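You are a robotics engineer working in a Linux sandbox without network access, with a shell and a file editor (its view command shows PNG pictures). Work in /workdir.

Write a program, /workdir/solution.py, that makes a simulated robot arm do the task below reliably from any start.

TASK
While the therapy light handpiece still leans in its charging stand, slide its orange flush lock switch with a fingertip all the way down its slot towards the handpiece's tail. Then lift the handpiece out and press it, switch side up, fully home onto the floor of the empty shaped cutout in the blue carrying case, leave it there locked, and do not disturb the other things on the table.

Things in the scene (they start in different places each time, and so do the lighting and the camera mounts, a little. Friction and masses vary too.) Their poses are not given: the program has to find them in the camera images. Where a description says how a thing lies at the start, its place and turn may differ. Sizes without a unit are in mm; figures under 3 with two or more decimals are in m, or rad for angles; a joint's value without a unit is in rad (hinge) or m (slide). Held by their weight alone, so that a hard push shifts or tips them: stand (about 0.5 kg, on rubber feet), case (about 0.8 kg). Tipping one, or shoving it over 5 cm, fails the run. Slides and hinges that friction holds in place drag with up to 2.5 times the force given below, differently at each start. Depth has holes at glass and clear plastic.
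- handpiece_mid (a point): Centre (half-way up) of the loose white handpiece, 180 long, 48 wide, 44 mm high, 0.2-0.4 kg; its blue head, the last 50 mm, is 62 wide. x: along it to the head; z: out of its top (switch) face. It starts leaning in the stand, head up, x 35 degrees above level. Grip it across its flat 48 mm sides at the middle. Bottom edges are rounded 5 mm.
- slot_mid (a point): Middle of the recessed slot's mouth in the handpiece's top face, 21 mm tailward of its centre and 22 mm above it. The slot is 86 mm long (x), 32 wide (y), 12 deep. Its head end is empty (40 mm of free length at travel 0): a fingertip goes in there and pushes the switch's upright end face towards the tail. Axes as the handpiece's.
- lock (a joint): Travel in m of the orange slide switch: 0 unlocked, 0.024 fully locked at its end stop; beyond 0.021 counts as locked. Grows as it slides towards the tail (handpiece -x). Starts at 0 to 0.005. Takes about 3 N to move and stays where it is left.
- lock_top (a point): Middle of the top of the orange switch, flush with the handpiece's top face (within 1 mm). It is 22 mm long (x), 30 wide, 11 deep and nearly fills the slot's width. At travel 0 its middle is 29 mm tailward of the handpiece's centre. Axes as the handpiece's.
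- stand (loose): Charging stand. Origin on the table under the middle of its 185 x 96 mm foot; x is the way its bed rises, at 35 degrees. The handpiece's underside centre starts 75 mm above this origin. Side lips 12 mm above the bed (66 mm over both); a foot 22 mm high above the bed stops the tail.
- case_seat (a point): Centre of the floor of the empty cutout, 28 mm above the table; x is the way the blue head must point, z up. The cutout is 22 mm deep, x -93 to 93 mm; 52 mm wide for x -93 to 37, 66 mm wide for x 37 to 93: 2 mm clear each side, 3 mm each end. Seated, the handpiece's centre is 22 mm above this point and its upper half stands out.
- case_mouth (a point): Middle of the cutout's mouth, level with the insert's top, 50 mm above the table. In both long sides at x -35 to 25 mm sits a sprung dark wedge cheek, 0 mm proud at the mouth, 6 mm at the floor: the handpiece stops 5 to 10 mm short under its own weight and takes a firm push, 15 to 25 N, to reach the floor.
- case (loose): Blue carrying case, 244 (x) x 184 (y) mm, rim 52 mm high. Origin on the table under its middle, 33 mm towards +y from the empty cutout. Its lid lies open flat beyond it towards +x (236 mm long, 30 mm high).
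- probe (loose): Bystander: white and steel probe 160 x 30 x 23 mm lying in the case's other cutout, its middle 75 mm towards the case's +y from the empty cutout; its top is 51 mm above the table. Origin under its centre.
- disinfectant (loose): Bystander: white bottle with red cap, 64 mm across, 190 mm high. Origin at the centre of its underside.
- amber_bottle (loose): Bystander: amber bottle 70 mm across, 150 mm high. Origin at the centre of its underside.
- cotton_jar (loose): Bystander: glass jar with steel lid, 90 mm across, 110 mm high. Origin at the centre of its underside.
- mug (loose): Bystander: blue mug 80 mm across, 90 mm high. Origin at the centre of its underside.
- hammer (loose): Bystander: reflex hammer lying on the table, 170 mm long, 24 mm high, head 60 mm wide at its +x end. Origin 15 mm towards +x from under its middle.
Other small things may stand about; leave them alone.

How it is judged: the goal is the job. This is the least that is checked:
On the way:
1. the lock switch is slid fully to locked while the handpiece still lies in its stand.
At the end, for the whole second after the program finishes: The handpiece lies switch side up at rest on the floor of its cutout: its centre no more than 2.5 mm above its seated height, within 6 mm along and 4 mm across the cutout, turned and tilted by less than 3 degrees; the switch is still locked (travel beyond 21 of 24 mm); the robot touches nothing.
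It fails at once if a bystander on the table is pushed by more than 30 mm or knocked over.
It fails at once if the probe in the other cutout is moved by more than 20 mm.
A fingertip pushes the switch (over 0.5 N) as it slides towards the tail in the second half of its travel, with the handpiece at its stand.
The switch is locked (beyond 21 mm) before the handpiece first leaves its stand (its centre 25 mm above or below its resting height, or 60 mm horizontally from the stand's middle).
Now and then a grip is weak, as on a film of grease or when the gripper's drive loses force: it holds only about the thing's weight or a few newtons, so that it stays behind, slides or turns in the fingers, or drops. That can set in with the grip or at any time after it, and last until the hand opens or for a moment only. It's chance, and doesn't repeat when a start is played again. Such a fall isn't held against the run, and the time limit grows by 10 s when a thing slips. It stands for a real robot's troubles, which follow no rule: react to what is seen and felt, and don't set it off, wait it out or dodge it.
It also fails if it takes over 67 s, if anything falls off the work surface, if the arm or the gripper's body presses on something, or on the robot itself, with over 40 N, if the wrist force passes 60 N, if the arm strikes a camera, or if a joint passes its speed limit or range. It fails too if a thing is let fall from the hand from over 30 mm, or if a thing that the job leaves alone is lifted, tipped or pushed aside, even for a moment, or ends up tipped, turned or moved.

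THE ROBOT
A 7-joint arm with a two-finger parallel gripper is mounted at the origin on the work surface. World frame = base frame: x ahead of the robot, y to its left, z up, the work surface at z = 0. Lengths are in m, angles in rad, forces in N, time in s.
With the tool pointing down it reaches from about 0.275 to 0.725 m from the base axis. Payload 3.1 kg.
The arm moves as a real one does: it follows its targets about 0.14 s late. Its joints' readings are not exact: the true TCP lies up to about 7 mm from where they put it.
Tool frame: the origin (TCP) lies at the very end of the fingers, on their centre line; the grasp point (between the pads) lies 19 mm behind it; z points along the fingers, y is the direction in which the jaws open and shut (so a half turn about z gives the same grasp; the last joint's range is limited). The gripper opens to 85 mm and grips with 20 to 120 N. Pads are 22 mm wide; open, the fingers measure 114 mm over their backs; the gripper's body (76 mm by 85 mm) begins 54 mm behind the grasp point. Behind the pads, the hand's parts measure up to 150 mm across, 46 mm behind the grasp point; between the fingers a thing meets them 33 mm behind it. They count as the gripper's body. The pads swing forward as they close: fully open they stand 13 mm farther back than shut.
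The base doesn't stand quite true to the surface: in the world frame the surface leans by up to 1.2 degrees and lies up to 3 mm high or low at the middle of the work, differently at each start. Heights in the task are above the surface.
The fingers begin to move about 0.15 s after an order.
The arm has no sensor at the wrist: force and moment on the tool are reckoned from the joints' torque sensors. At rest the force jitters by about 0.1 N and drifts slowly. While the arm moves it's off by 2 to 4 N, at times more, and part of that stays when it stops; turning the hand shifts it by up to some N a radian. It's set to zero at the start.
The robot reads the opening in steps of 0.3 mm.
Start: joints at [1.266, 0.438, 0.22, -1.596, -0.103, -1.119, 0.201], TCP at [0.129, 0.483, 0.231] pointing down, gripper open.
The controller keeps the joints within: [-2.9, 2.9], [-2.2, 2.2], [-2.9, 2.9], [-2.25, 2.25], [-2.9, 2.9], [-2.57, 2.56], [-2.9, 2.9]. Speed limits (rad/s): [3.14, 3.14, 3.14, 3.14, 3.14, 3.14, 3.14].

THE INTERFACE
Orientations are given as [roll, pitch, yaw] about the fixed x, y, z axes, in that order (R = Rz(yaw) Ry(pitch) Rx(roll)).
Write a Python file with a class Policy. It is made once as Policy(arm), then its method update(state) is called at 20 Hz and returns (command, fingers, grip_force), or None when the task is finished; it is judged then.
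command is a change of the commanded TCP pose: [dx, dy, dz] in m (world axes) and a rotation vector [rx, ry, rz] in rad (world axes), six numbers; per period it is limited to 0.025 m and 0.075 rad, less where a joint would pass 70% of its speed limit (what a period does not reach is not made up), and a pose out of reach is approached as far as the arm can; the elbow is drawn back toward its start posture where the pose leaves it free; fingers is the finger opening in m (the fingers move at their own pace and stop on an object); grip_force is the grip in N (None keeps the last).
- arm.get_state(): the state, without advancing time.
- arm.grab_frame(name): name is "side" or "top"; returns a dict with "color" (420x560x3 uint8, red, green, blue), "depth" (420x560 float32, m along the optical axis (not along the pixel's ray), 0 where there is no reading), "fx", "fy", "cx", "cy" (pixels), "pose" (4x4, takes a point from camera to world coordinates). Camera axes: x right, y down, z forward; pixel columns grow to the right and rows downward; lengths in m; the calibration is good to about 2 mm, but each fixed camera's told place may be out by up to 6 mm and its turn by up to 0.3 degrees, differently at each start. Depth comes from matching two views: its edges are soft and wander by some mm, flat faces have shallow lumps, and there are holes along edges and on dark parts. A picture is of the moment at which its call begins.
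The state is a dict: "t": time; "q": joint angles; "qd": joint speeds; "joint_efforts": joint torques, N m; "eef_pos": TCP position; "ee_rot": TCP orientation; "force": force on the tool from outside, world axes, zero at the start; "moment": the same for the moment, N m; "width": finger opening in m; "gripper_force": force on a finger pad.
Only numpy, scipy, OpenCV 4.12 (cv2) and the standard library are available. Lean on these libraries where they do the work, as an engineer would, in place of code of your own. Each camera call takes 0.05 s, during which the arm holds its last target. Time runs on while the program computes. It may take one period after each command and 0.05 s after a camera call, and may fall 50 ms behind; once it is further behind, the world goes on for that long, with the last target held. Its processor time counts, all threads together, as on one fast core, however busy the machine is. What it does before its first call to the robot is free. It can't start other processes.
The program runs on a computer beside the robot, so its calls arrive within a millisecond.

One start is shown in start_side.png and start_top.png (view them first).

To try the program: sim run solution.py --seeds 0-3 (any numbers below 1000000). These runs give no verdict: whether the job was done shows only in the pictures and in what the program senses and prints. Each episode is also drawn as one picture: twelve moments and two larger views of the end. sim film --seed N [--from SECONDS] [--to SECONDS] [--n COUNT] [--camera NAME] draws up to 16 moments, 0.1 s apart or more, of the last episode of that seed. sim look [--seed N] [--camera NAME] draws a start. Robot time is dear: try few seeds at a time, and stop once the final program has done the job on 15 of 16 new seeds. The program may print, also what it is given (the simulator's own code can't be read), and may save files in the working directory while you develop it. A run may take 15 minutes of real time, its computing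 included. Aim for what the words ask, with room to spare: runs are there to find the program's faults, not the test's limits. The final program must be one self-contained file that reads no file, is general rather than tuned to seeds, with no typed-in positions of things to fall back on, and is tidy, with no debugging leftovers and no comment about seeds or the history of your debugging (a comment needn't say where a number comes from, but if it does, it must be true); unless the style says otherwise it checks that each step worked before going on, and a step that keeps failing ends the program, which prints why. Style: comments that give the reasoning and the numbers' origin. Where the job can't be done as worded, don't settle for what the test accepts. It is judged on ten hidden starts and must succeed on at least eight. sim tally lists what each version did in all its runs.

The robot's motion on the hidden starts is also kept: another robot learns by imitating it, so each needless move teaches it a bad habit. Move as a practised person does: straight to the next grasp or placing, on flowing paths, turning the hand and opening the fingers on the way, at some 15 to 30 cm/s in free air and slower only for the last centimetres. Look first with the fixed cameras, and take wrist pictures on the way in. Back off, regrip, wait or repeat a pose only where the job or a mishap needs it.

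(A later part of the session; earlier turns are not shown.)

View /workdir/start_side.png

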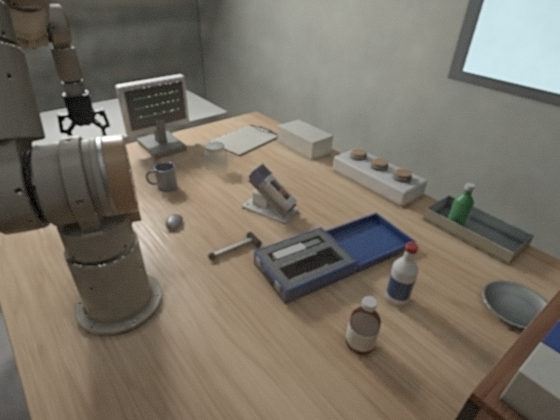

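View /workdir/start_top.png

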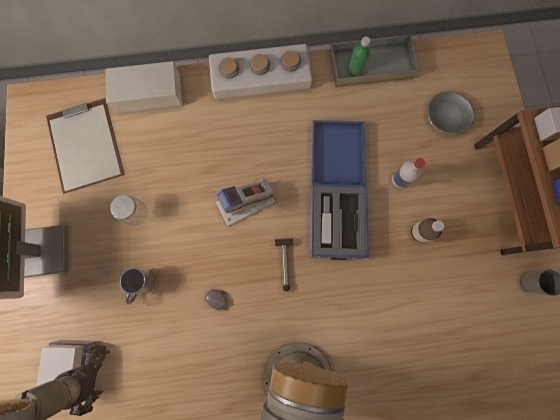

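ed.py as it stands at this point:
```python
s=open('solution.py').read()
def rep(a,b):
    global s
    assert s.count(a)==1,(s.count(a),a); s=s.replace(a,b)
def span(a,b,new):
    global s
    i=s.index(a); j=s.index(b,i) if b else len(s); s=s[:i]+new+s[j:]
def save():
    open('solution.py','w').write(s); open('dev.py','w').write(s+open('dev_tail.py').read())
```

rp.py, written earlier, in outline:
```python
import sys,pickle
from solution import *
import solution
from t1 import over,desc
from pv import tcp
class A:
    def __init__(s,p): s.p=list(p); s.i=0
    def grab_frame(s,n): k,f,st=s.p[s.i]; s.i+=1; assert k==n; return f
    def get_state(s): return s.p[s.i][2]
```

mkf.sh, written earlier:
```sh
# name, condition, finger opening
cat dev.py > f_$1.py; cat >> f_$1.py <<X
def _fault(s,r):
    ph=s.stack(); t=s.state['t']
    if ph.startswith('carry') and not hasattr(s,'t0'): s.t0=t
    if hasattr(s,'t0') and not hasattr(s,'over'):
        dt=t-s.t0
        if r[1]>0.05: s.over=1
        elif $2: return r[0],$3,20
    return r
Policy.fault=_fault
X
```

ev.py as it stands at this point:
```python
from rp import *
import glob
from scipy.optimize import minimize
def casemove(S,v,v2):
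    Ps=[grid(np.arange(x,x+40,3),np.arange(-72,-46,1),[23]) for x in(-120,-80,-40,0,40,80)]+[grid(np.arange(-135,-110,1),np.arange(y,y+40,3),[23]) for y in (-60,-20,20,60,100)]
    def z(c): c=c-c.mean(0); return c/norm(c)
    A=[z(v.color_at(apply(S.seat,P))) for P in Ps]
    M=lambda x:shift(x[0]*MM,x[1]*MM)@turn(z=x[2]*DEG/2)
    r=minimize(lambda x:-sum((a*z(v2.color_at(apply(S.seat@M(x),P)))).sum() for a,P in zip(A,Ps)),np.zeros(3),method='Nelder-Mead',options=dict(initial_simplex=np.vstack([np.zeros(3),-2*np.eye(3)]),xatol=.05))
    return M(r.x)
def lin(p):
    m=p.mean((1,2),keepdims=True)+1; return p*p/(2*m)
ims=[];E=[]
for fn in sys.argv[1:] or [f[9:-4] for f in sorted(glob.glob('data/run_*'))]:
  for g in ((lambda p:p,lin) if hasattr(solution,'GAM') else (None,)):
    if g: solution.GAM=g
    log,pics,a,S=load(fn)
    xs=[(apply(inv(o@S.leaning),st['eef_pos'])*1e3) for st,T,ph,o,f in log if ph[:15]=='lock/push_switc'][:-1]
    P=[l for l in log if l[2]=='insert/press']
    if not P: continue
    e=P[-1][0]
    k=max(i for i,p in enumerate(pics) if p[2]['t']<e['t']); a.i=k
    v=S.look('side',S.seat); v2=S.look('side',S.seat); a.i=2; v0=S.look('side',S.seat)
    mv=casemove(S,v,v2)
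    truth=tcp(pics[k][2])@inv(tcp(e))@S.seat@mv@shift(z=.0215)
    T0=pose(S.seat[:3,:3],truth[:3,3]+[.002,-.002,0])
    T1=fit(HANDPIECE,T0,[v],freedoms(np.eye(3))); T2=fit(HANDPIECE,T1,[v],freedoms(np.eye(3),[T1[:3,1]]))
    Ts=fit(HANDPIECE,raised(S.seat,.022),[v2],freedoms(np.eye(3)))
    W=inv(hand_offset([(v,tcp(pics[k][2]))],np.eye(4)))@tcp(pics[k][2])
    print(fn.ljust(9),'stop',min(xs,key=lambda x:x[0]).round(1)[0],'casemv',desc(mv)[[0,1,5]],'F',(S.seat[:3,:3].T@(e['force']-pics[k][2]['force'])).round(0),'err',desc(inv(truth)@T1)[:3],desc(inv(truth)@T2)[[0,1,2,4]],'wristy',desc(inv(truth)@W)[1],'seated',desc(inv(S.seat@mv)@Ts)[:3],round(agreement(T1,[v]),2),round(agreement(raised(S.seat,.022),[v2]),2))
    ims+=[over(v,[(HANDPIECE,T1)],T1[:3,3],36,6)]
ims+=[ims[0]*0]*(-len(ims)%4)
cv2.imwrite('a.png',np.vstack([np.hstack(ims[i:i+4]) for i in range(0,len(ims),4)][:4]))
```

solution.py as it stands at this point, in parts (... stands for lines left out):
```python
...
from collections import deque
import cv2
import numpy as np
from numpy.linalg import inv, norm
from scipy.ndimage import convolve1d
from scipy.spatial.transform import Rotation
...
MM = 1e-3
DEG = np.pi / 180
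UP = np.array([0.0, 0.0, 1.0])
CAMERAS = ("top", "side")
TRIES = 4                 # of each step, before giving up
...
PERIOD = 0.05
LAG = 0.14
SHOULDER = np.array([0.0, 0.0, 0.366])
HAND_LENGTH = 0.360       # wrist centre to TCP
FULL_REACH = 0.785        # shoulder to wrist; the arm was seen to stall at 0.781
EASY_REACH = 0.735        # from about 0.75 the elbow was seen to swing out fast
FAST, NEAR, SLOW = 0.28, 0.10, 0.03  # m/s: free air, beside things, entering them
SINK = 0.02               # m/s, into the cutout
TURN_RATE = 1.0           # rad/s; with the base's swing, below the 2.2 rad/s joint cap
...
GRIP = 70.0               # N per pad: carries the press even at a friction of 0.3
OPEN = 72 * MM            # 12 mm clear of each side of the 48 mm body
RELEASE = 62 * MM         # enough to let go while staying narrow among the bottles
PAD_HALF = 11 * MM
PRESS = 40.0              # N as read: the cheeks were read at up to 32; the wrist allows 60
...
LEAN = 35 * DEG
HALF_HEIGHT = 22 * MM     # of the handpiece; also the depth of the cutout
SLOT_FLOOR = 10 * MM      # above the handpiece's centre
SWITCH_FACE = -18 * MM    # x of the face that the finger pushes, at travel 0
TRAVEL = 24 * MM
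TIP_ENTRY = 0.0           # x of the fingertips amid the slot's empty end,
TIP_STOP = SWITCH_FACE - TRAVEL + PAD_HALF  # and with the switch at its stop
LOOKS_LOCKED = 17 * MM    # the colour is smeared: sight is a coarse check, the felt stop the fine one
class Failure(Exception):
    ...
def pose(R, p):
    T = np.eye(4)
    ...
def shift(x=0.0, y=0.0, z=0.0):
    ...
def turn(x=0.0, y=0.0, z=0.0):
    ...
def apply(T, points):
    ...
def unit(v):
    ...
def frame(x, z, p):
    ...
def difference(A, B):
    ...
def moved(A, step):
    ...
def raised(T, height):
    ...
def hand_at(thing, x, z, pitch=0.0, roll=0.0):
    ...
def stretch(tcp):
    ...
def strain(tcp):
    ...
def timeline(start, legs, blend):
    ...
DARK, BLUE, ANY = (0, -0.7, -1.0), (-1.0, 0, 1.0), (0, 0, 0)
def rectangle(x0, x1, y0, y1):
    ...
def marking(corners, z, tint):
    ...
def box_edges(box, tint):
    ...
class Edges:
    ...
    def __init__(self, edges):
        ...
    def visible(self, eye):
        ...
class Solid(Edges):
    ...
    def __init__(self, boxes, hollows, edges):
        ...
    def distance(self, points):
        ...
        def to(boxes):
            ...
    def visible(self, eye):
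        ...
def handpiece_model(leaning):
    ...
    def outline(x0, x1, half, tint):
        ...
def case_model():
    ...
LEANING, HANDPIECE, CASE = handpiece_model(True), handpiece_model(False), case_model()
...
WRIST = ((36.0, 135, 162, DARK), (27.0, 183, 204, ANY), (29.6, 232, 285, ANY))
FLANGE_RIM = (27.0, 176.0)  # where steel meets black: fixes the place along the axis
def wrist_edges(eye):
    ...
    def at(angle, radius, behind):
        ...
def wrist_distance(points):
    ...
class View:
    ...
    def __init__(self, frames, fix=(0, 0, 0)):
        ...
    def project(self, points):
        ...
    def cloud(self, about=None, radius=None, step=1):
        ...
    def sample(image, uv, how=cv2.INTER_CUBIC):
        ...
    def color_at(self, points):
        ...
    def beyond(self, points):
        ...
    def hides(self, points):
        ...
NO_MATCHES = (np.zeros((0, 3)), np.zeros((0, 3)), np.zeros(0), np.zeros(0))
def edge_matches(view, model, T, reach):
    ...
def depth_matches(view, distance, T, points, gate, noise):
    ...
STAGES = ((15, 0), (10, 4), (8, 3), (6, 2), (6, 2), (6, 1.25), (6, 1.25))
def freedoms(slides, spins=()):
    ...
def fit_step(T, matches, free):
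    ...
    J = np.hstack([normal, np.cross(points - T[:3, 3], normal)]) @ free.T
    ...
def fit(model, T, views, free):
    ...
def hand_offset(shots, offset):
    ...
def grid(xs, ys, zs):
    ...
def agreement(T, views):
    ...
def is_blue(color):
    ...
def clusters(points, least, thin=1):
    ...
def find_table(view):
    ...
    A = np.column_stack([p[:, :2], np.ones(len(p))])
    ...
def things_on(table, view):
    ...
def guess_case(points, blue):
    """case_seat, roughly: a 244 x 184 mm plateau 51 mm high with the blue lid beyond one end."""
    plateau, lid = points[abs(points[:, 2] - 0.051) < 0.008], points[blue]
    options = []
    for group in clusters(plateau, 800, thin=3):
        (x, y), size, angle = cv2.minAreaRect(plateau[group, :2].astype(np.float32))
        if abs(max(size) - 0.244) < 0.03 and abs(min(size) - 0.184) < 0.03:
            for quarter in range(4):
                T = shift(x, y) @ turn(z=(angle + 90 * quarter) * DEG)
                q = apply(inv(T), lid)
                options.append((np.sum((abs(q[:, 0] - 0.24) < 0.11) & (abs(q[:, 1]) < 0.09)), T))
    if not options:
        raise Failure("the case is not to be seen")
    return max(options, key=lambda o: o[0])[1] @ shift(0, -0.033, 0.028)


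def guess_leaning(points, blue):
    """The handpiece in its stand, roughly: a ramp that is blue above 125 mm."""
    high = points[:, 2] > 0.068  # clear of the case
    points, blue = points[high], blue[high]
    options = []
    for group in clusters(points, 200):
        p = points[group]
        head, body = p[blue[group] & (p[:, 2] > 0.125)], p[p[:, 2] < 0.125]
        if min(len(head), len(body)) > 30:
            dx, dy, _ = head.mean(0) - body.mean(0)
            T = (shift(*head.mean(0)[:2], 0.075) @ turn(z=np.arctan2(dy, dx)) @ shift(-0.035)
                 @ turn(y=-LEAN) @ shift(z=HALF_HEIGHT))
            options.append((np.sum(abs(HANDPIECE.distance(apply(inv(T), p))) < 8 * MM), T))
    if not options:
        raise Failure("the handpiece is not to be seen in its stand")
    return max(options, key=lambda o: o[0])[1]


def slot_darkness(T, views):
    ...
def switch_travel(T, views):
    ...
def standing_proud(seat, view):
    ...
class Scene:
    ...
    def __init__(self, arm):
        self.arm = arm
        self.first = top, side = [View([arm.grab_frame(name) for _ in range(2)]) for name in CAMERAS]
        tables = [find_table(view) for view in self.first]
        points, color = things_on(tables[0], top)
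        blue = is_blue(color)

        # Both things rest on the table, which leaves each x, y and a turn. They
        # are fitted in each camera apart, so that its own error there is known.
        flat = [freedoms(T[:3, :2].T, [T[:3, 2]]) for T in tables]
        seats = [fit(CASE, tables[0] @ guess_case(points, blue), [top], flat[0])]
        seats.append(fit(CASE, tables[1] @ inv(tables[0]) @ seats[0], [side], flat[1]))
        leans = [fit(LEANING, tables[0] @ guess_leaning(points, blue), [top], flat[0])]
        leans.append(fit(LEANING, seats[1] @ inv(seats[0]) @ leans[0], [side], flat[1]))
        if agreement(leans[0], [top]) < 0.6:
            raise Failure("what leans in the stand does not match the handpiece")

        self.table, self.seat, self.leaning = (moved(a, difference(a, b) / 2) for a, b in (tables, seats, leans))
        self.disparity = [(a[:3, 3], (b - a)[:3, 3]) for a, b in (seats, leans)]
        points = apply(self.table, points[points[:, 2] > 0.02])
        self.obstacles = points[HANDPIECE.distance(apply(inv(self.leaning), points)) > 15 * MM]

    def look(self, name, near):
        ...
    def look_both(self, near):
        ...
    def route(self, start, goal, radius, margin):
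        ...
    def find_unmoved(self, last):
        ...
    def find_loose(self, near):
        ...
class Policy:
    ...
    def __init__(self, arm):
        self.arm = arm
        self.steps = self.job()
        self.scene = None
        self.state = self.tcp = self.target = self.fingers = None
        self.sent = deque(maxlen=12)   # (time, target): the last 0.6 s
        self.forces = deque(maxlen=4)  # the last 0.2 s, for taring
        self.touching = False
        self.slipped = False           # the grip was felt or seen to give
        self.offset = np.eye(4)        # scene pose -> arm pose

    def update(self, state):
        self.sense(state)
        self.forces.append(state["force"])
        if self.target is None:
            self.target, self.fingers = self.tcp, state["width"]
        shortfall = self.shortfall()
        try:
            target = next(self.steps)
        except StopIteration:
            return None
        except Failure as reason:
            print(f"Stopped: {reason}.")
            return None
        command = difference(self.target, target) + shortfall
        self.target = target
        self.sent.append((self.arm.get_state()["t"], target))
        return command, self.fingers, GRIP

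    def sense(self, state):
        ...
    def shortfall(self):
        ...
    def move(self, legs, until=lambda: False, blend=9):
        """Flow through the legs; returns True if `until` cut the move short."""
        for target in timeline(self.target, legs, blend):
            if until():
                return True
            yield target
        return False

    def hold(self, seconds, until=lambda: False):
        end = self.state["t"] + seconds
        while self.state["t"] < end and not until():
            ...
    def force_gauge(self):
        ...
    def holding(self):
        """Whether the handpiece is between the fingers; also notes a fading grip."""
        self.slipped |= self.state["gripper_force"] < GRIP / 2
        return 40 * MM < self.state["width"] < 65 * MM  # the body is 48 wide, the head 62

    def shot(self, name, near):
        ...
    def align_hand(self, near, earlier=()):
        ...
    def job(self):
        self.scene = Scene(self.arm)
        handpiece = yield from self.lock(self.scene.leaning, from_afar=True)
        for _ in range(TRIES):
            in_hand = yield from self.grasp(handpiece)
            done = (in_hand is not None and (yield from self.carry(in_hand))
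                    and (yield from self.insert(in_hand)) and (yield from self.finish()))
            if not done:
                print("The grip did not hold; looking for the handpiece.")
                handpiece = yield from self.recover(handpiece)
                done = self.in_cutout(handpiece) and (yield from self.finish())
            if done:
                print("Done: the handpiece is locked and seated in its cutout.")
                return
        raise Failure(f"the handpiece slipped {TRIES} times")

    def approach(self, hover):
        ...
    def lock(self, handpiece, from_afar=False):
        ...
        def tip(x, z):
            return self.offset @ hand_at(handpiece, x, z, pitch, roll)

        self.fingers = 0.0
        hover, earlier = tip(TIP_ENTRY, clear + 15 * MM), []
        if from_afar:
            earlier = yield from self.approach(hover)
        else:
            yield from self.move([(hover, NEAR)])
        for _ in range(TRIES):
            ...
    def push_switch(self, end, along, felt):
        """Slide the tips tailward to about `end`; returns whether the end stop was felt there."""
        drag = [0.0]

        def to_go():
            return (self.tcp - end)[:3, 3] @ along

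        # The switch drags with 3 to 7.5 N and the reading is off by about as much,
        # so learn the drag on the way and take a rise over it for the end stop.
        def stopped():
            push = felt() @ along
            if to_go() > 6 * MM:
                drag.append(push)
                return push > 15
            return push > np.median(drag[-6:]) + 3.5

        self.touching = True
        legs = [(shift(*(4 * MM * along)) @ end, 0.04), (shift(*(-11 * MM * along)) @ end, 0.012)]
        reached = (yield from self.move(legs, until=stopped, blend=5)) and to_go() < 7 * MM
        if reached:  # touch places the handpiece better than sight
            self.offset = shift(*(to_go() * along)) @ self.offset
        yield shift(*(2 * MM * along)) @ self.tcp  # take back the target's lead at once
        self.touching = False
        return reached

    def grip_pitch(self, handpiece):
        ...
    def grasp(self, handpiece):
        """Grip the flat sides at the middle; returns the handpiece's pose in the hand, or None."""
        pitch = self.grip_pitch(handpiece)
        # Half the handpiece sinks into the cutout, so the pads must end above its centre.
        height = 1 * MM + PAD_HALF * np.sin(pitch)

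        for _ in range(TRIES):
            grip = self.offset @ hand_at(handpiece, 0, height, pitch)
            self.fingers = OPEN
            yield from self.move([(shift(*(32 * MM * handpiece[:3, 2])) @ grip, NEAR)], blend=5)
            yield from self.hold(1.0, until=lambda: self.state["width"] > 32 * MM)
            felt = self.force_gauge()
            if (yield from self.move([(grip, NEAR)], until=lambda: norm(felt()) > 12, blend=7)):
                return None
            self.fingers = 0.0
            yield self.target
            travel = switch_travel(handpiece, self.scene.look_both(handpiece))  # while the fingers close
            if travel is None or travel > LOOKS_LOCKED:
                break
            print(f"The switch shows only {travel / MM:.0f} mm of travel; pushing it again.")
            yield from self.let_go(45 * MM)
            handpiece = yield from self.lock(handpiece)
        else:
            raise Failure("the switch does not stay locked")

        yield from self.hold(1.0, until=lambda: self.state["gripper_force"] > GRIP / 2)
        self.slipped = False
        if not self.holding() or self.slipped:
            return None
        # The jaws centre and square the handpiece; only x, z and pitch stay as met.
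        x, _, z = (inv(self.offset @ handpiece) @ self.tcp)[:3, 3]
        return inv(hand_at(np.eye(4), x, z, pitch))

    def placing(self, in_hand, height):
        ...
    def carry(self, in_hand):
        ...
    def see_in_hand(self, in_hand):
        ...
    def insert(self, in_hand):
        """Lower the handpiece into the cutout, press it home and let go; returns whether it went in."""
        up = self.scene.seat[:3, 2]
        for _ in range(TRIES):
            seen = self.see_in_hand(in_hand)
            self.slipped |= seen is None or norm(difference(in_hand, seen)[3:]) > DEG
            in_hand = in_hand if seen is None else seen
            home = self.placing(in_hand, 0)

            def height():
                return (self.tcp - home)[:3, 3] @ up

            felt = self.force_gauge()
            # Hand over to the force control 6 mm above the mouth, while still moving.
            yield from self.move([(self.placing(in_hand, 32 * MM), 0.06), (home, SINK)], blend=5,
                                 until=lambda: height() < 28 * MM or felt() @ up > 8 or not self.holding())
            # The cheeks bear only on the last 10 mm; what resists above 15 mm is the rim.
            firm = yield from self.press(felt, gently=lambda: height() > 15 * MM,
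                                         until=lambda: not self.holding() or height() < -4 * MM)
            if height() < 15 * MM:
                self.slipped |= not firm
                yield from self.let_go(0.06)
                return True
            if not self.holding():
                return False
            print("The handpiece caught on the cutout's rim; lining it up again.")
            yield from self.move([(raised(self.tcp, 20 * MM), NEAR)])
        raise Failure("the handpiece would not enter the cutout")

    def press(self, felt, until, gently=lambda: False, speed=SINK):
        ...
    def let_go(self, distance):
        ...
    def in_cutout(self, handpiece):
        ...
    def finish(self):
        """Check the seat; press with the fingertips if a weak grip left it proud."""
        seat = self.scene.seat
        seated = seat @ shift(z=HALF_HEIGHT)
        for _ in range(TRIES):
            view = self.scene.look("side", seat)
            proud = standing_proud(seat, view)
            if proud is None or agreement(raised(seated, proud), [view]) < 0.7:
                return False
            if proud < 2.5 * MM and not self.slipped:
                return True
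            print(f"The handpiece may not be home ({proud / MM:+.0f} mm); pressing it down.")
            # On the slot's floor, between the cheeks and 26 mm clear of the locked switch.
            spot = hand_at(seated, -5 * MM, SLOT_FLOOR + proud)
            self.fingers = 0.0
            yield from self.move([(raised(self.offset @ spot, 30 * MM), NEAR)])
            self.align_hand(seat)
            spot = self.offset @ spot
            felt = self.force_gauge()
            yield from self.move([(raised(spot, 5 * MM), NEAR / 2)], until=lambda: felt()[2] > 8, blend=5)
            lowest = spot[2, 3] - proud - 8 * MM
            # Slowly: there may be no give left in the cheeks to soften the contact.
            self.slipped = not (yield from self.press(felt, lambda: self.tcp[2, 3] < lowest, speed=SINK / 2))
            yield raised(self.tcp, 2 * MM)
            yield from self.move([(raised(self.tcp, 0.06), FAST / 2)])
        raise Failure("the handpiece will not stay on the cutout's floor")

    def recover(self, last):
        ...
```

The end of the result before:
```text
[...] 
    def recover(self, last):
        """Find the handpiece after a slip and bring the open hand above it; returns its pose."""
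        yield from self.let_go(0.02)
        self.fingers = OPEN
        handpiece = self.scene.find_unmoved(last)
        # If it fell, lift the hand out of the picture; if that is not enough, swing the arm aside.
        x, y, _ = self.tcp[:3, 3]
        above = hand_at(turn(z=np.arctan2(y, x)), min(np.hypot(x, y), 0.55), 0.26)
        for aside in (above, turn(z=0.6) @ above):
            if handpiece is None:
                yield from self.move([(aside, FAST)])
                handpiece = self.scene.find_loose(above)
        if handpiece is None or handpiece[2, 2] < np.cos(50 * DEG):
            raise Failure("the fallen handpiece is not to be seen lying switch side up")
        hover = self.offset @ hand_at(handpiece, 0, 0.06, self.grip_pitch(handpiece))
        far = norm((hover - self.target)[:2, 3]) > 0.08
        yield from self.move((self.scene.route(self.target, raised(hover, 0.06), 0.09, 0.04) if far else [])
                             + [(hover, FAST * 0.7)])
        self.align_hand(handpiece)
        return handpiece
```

```bash
cd /workdir; python3 - <<'E'
from ed import *
rep("def guess_leaning(points, blue):","def guess_leaning(points):")
rep("a ramp that is blue above 125 mm.","the group that best fits a ramp whose head is above 125 mm.")
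rep('"""The handpiece in its stand, roughly: the group','"""The leaning handpiece, roughly: the group')
rep("""    high = points[:, 2] > 0.068  # clear of the case
    points, blue = points[high], blue[high]
""","""    points = points[points[:, 2] > 0.068]  # clear of the case
""")
rep("p[blue[group] & (p[:, 2] > 0.125)], p[p[:, 2] < 0.125]","p[p[:, 2] > 0.135], p[p[:, 2] < 0.135]")
rep("head is above 125 mm","head is above 135 mm")
rep("            options.append((np.sum(abs(HANDPIECE.distance(apply(inv(T), p))) < 8 * MM), T))","            fits = abs(HANDPIECE.distance(apply(inv(T), p))) < 10 * MM\n            options.append((fits.sum() - (~fits).sum(), T))")
rep("guess_leaning(points, blue), [top]","guess_leaning(points), [top]")
rep("        blue = is_blue(color)\n","")
rep("guess_case(points, blue), [top]","guess_case(points, is_blue(color)), [top]")
rep("    plateau, lid = points[abs(points[:, 2] - 0.051) < 0.008], points[blue]\n","    plateau = points[abs(points[:, 2] - 0.051) < 0.008]\n    lid = points[blue | (abs(points[:, 2] - 0.022) < 0.008)]  # its walls tell even if glare hides the blue\n")
rep("""        self.slipped |= self.state["gripper_force"] < GRIP / 2
""","""        self.slipped |= max(self.grips) < GRIP / 2
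""")
rep("        self.touching = False\n        self.slipped","        self.grips = deque(maxlen=4)   # and the pad force over that time\n        self.touching = False\n        self.slipped")
rep("""        self.forces.append(state["force"])
""","""        self.forces.append(state["force"])
        self.grips.append(state["gripper_force"])
""")
rep("            if travel is None or travel > LOOKS_LOCKED:","            in_stand = norm((handpiece - self.scene.leaning)[:3, 3]) < 0.03\n            if travel is None or travel > LOOKS_LOCKED or not in_stand:")
rep("""        for _ in range(TRIES):
            seen = self.see_in_hand""","""        for attempt in range(2):
            if attempt:
                print("The handpiece caught on the cutout's rim; lining it up again.")
                yield from self.move([(raised(self.tcp, 20 * MM), NEAR)])
            seen = self.see_in_hand""")
rep("""            home = self.placing(in_hand, 0)
""","""            for _ in range(12):  # a turn in the fingers can be undone only as far as the arm reaches
                if stretch(self.placing(in_hand, 0)) > FULL_REACH - 0.02:
                    in_hand = in_hand @ turn(y=3 * DEG)
            home = self.placing(in_hand, 0)
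""")
rep("""                return False
            print("The handpiece caught on the cutout's rim; lining it up again.")
            yield from self.move([(raised(self.tcp, 20 * MM), NEAR)])
        raise Failure("the handpiece would not enter the cutout")
""","""                break
        return False  # lost, or resting on the rim, where it can be let go and gripped afresh
""")
rep('print("The grip did not hold; looking for the handpiece.")','print("The handpiece is not where it should be; looking for it.")')
rep('f"the handpiece slipped {TRIES} times"','f"the handpiece was not seated after {TRIES} grips"')
rep("raised(spot, 5 * MM)","raised(spot, 8 * MM)")
save()
E
cat > gl.py <<'E'
from rp import *
import glob
solution.max=lambda *a,**k:(print(sorted([int(o[0]) for o in a[0]])[-2:],end=' ') if k else None) or __builtins__.max(*a,**k)
for f in sorted(glob.glob('data/run_*')+glob.glob('old/run_*')):
    log,pics,h,c=pickle.load(open(f,'rb')); S=Scene(A(pics))
    g=np.array([l[0]['gripper_force'] for l in log if l[2] in('carry/move','insert/move','insert/press')])
    print(f,desc(inv(h)@S.leaning)[[0,1,5]],desc(inv(c)@S.seat)[[0,1,5]],round(agreement(S.leaning,S.first[:1]),2),round(g.min()),(g<50).sum())
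E
python3 gl.py
for a in 20 -25; do cat dev.py > f_turn$a.py; cat >> f_turn$a.py <<X
_g=Policy.grasp; _p=Policy.grip_pitch
def _grasp(s,h):
    if hasattr(s,'once'): return (yield from _g(s,h))
    s.once=1; s.grip_pitch=lambda h:$a*DEG
    r=yield from _g(s,h); del s.grip_pitch
    return r@turn(y=$a*DEG)@shift(0.012)
Policy.grasp=_grasp
X
done
bash mkf.sh drop "0.75<dt<1.15" 0.056; bash mkf.sh drop2 "1.9<dt<2.3" 0.056
for p in "turn20 12-12" "turn-25 10-10" "drop 15-16" "drop2 19-19"; do set -- $p; sim run f_$1.py --seeds $2; done
```

```text
[437, 2876] [25, 786] data/run_522_-212.pkl [-0.  0. -0.] [ 0. -0. -0.] 0.78 0 29
[100, 2752] [43, 900] data/run_544_158.pkl [0.1 0.  0. ] [0. 0. 0.] 0.98 24 104
[560, 2956] [81, 900] data/run_546_132.pkl [-0.  0. -0.] [0. 0. 0.] 0.9 0 17
[445, 2755] [11, 817] data/run_596_126.pkl [0. 0. 0.] [-0.  0. -0.] 0.92 0 10
[148, 2293] [8, 785] old/run_463_-136.pkl [ 0.1 -0.   0. ] [-0.  0. -0.] 0.92 72 0
[133, 2995] [50, 686] old/run_468_-254.pkl [0. 0. 0.] [ 0. -0.  0.] 0.88 72 0
[517, 2800] [0, 695] old/run_500_-58.pkl [ 0. -0. -0.] [ 0.  0. -0.] 0.68 28 4
[136, 2945] [65, 815] old/run_529_145.pkl [-0.  0. -0.] [-0.1  0.   0. ] 0.86 72 0
[270, 2748] [61, 801] old/run_52_-21.pkl [ 0.1 -0.2 -0.8] [0.  0.9 0.2] 0.88 72 0
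[284, 2924] [56, 714] old/run_536_-156.pkl [ 0.1 -0.   0. ] [-0.   0.1 -0. ] 0.96 72 0
[284, 2801] [58, 818] old/run_539_-257.pkl [-0. -0. -0.] [-0.  0.  0.] 0.8 72 0
[100, 2752] [43, 900] old/run_544_158.pkl [ 0.1  0.1 -0. ] [-0.2  0.2 -0.2] 0.98 73 0
[243, 2906] [30, 820] old/run_551_93.pkl [0. 0. 0.] [ 0.  0. -0.] 0.92 72 0
[227, 2983] [88, 782] old/run_552_-291.pkl [ 0. -0. -0.] [-0.  0.  0.] 0.92 72 0
[560, 2956] [81, 900] old/run_55_13.pkl [ 0.1  0.5 -0.7] [-0.1  0.8  0. ] 0.9 72 0
[353, 3110] [82, 818] old/run_567_99.pkl [ 0. -0. -0.] [-0.  0. -0.] 0.82 72 0
[401, 2942] [153, 695] old/run_58_-26.pkl [ 0.4 -0.1 -0.6] [-0.1  0.6  0. ] 0.82 74 0
[273, 2859] [47, 712] old/run_590_-154.pkl [ 0.1 -0.   0. ] [-0.  0.  0.] 0.92 72 0
[438, 2789] [48, 851] old/run_598_149.pkl [ 0.  0. -0.] [0. 0. 0.] 0.92 72 0
[445, 2755] [11, 817] old/run_60_13.pkl [-0.2 -0.3 -1.2] [-0.2  0.7 -0.1] 0.92 72 0
[438, 2789] [48, 851] old/run_60_15.pkl [-0.2 -0.4 -0.8] [ 0.2  0.5 -0. ] 0.92 32 2
[252, 2844] [42, 740] old/run_620_-119.pkl [-0.  -0.1 -0. ] [ 0.  0. -0.] 0.91 72 0
[139, 2994] [12, 817] old/run_624_229.pkl [0.1 0.  0. ] [ 0.  0. -0.] 0.84 72 0
[165, 2791] [36, 813] old/run_69_13.pkl [ 0.4  0.1 -0.8] [-0.1  0.4 -0.1] 0.94 72 0
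seed 12: ran (22.47 s, 0.07 s of it while the program computed)
  peaks (forces smoothed over 0.04 s; joint_speed as a share of its limit): {'wrist_N': 35.23, 'joint_speed': 0.47}
  printed:
    t 4.6 offset [3.2, -2.3, -1.2]
    travel [None, np.float64(0.022570681178152092)]
    t 12.2 inhand [12.8, -0.0, 4.9, -180.0, 0.0, 0.0] [-7.1, 2.1, 2.2, -0.0, -20.4, -0.0]
    proud -0.0009669560019140121
    The handpiece may not be home (-1 mm); pressing it down.
    t 18.2 offset [1.6, -1.5, -2.9]
    proud -0.0009065221741136158
    Done: the handpiece is locked and seated in its cutout.
    log 620_-119 [619.9, -118.6, 97.8, -0.9, -34.4, 99.8] [560.5, 247.6, 29.1, -0.3, -0.9, -9.6]
seed 12 drawn, picture: /workdir/pics/film_43_12.png
1 run
seed 10: ran (19.76 s, 0.06 s of it while the program computed)
  peaks (forces smoothed over 0.04 s; joint_speed as a share of its limit): {'wrist_N': 41.11, 'joint_speed': 0.38}
  printed:
    t 3.4 offset [-3.0, 0.2, 0.8]
    travel [None, None]
    t 11.0 inhand [11.4, 0.0, -4.3, -180.0, 0.0, 0.0] [-11.3, -3.8, -2.1, 0.0, 24.6, 0.0]
    proud 0.0015225441271191284
    The handpiece may not be home (+2 mm); pressing it down.
    t 15.3 offset [-0.2, 3.0, -0.1]
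    proud 0.00029621227640907327
    Done: the handpiece is locked and seated in its cutout.
    log 529_145 [528.9, 144.9, 95.8, 1.2, -35.4, 74.0] [482.3, -314.0, 26.4, 0.8, 0.8, 8.5]
seed 10 drawn, picture: /workdir/pics/film_44_10.png
1 run
seed 15: ran (24.62 s, 0.12 s of it while the program computed)
  peaks (forces smoothed over 0.04 s; joint_speed as a share of its limit): {'wrist_N': 39.84, 'joint_speed': 0.44}
  printed:
    t 3.5 offset [-1.2, -1.6, -2.5]
    The fingertips missed the switch; trying again.
    t 6.0 offset [-1.4, -1.8, -2.2]
    travel [None, np.float64(0.02370921677239125)]
    The handpiece is not where it should be; looking for it.
    t 15.9 offset [-0.7, 2.2, -4.3]
    in_cutout [8.4, 261.3, -3.8, 4.6, -15.5, 54.6] case moved [0.0, 0.0, 0.0, 0.0, 0.0, -0.0]
    travel [None, np.float64(0.023279470520821504)]
    t 19.7 inhand [-0.2, -0.0, 1.4, -180.0, 0.0, 0.0] [-0.1, 2.3, 0.7, -0.0, 0.0, 0.0]
    proud 0.0019239791010350962
    Done: the handpiece is locked and seated in its cutout.
    log 551_93 [551.0, 92.9, 92.2, 0.2, -35.9, 75.7] [502.6, -305.0, 20.8, 0.9, -0.0, -4.0]
seed 16: ran (15.02 s, 0.33 s of it while the program computed)
  peaks (forces smoothed over 0.04 s; joint_speed as a share of its limit): {'wrist_N': 16.39, 'joint_speed': 0.68}
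  printed:
    t 4.1 offset [0.9, 5.2, -1.4]
    travel [None, np.float64(0.023153067745193014)]
    The handpiece is not where it should be; looking for it.
    Stopped: the fallen handpiece is not to be seen lying switch side up.
    log 463_-136 [463.3, -136.0, 98.1, 0.0, -34.5, 85.7] [478.8, 266.1, 29.5, -0.5, 0.1, 9.0]
seed 15 drawn, picture: /workdir/pics/film_46_15.png
seed 16 drawn, picture: /workdir/pics/film_46_16.png
2 run
seed 19: ran (21.98 s, 0.13 s of it while the program computed)
  peaks (forces smoothed over 0.04 s; joint_speed as a share of its limit): {'wrist_N': 28.99, 'joint_speed': 0.62}
  printed:
    t 4.7 offset [-3.6, -2.4, -0.9]
    travel [None, np.float64(0.024855113741535775)]
    The handpiece is not where it should be; looking for it.
    t 14.5 offset [-5.8, -1.6, -2.8]
    in_cutout [19.8, -21.8, 23.6, 2.2, -0.6, 2.3] case moved [-0.0, 0.0, 0.0, 0.0, 0.0, 0.0]
    travel [None, np.float64(0.022366912903173487)]
    t 17.4 inhand [-0.9, -0.0, 0.5, -180.0, 0.0, 0.0] [-1.1, 0.7, 1.1, -0.0, 0.0, 0.0]
    proud 0.0015427177377387406
    Done: the handpiece is locked and seated in its cutout.
    log 553_-291 [552.5, -290.8, 89.5, -0.5, -35.9, 64.7] [468.3, 91.0, 27.6, 0.6, -0.8, 1.0]
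seed 19 drawn, picture: /workdir/pics/film_47_19.png
1 run
```

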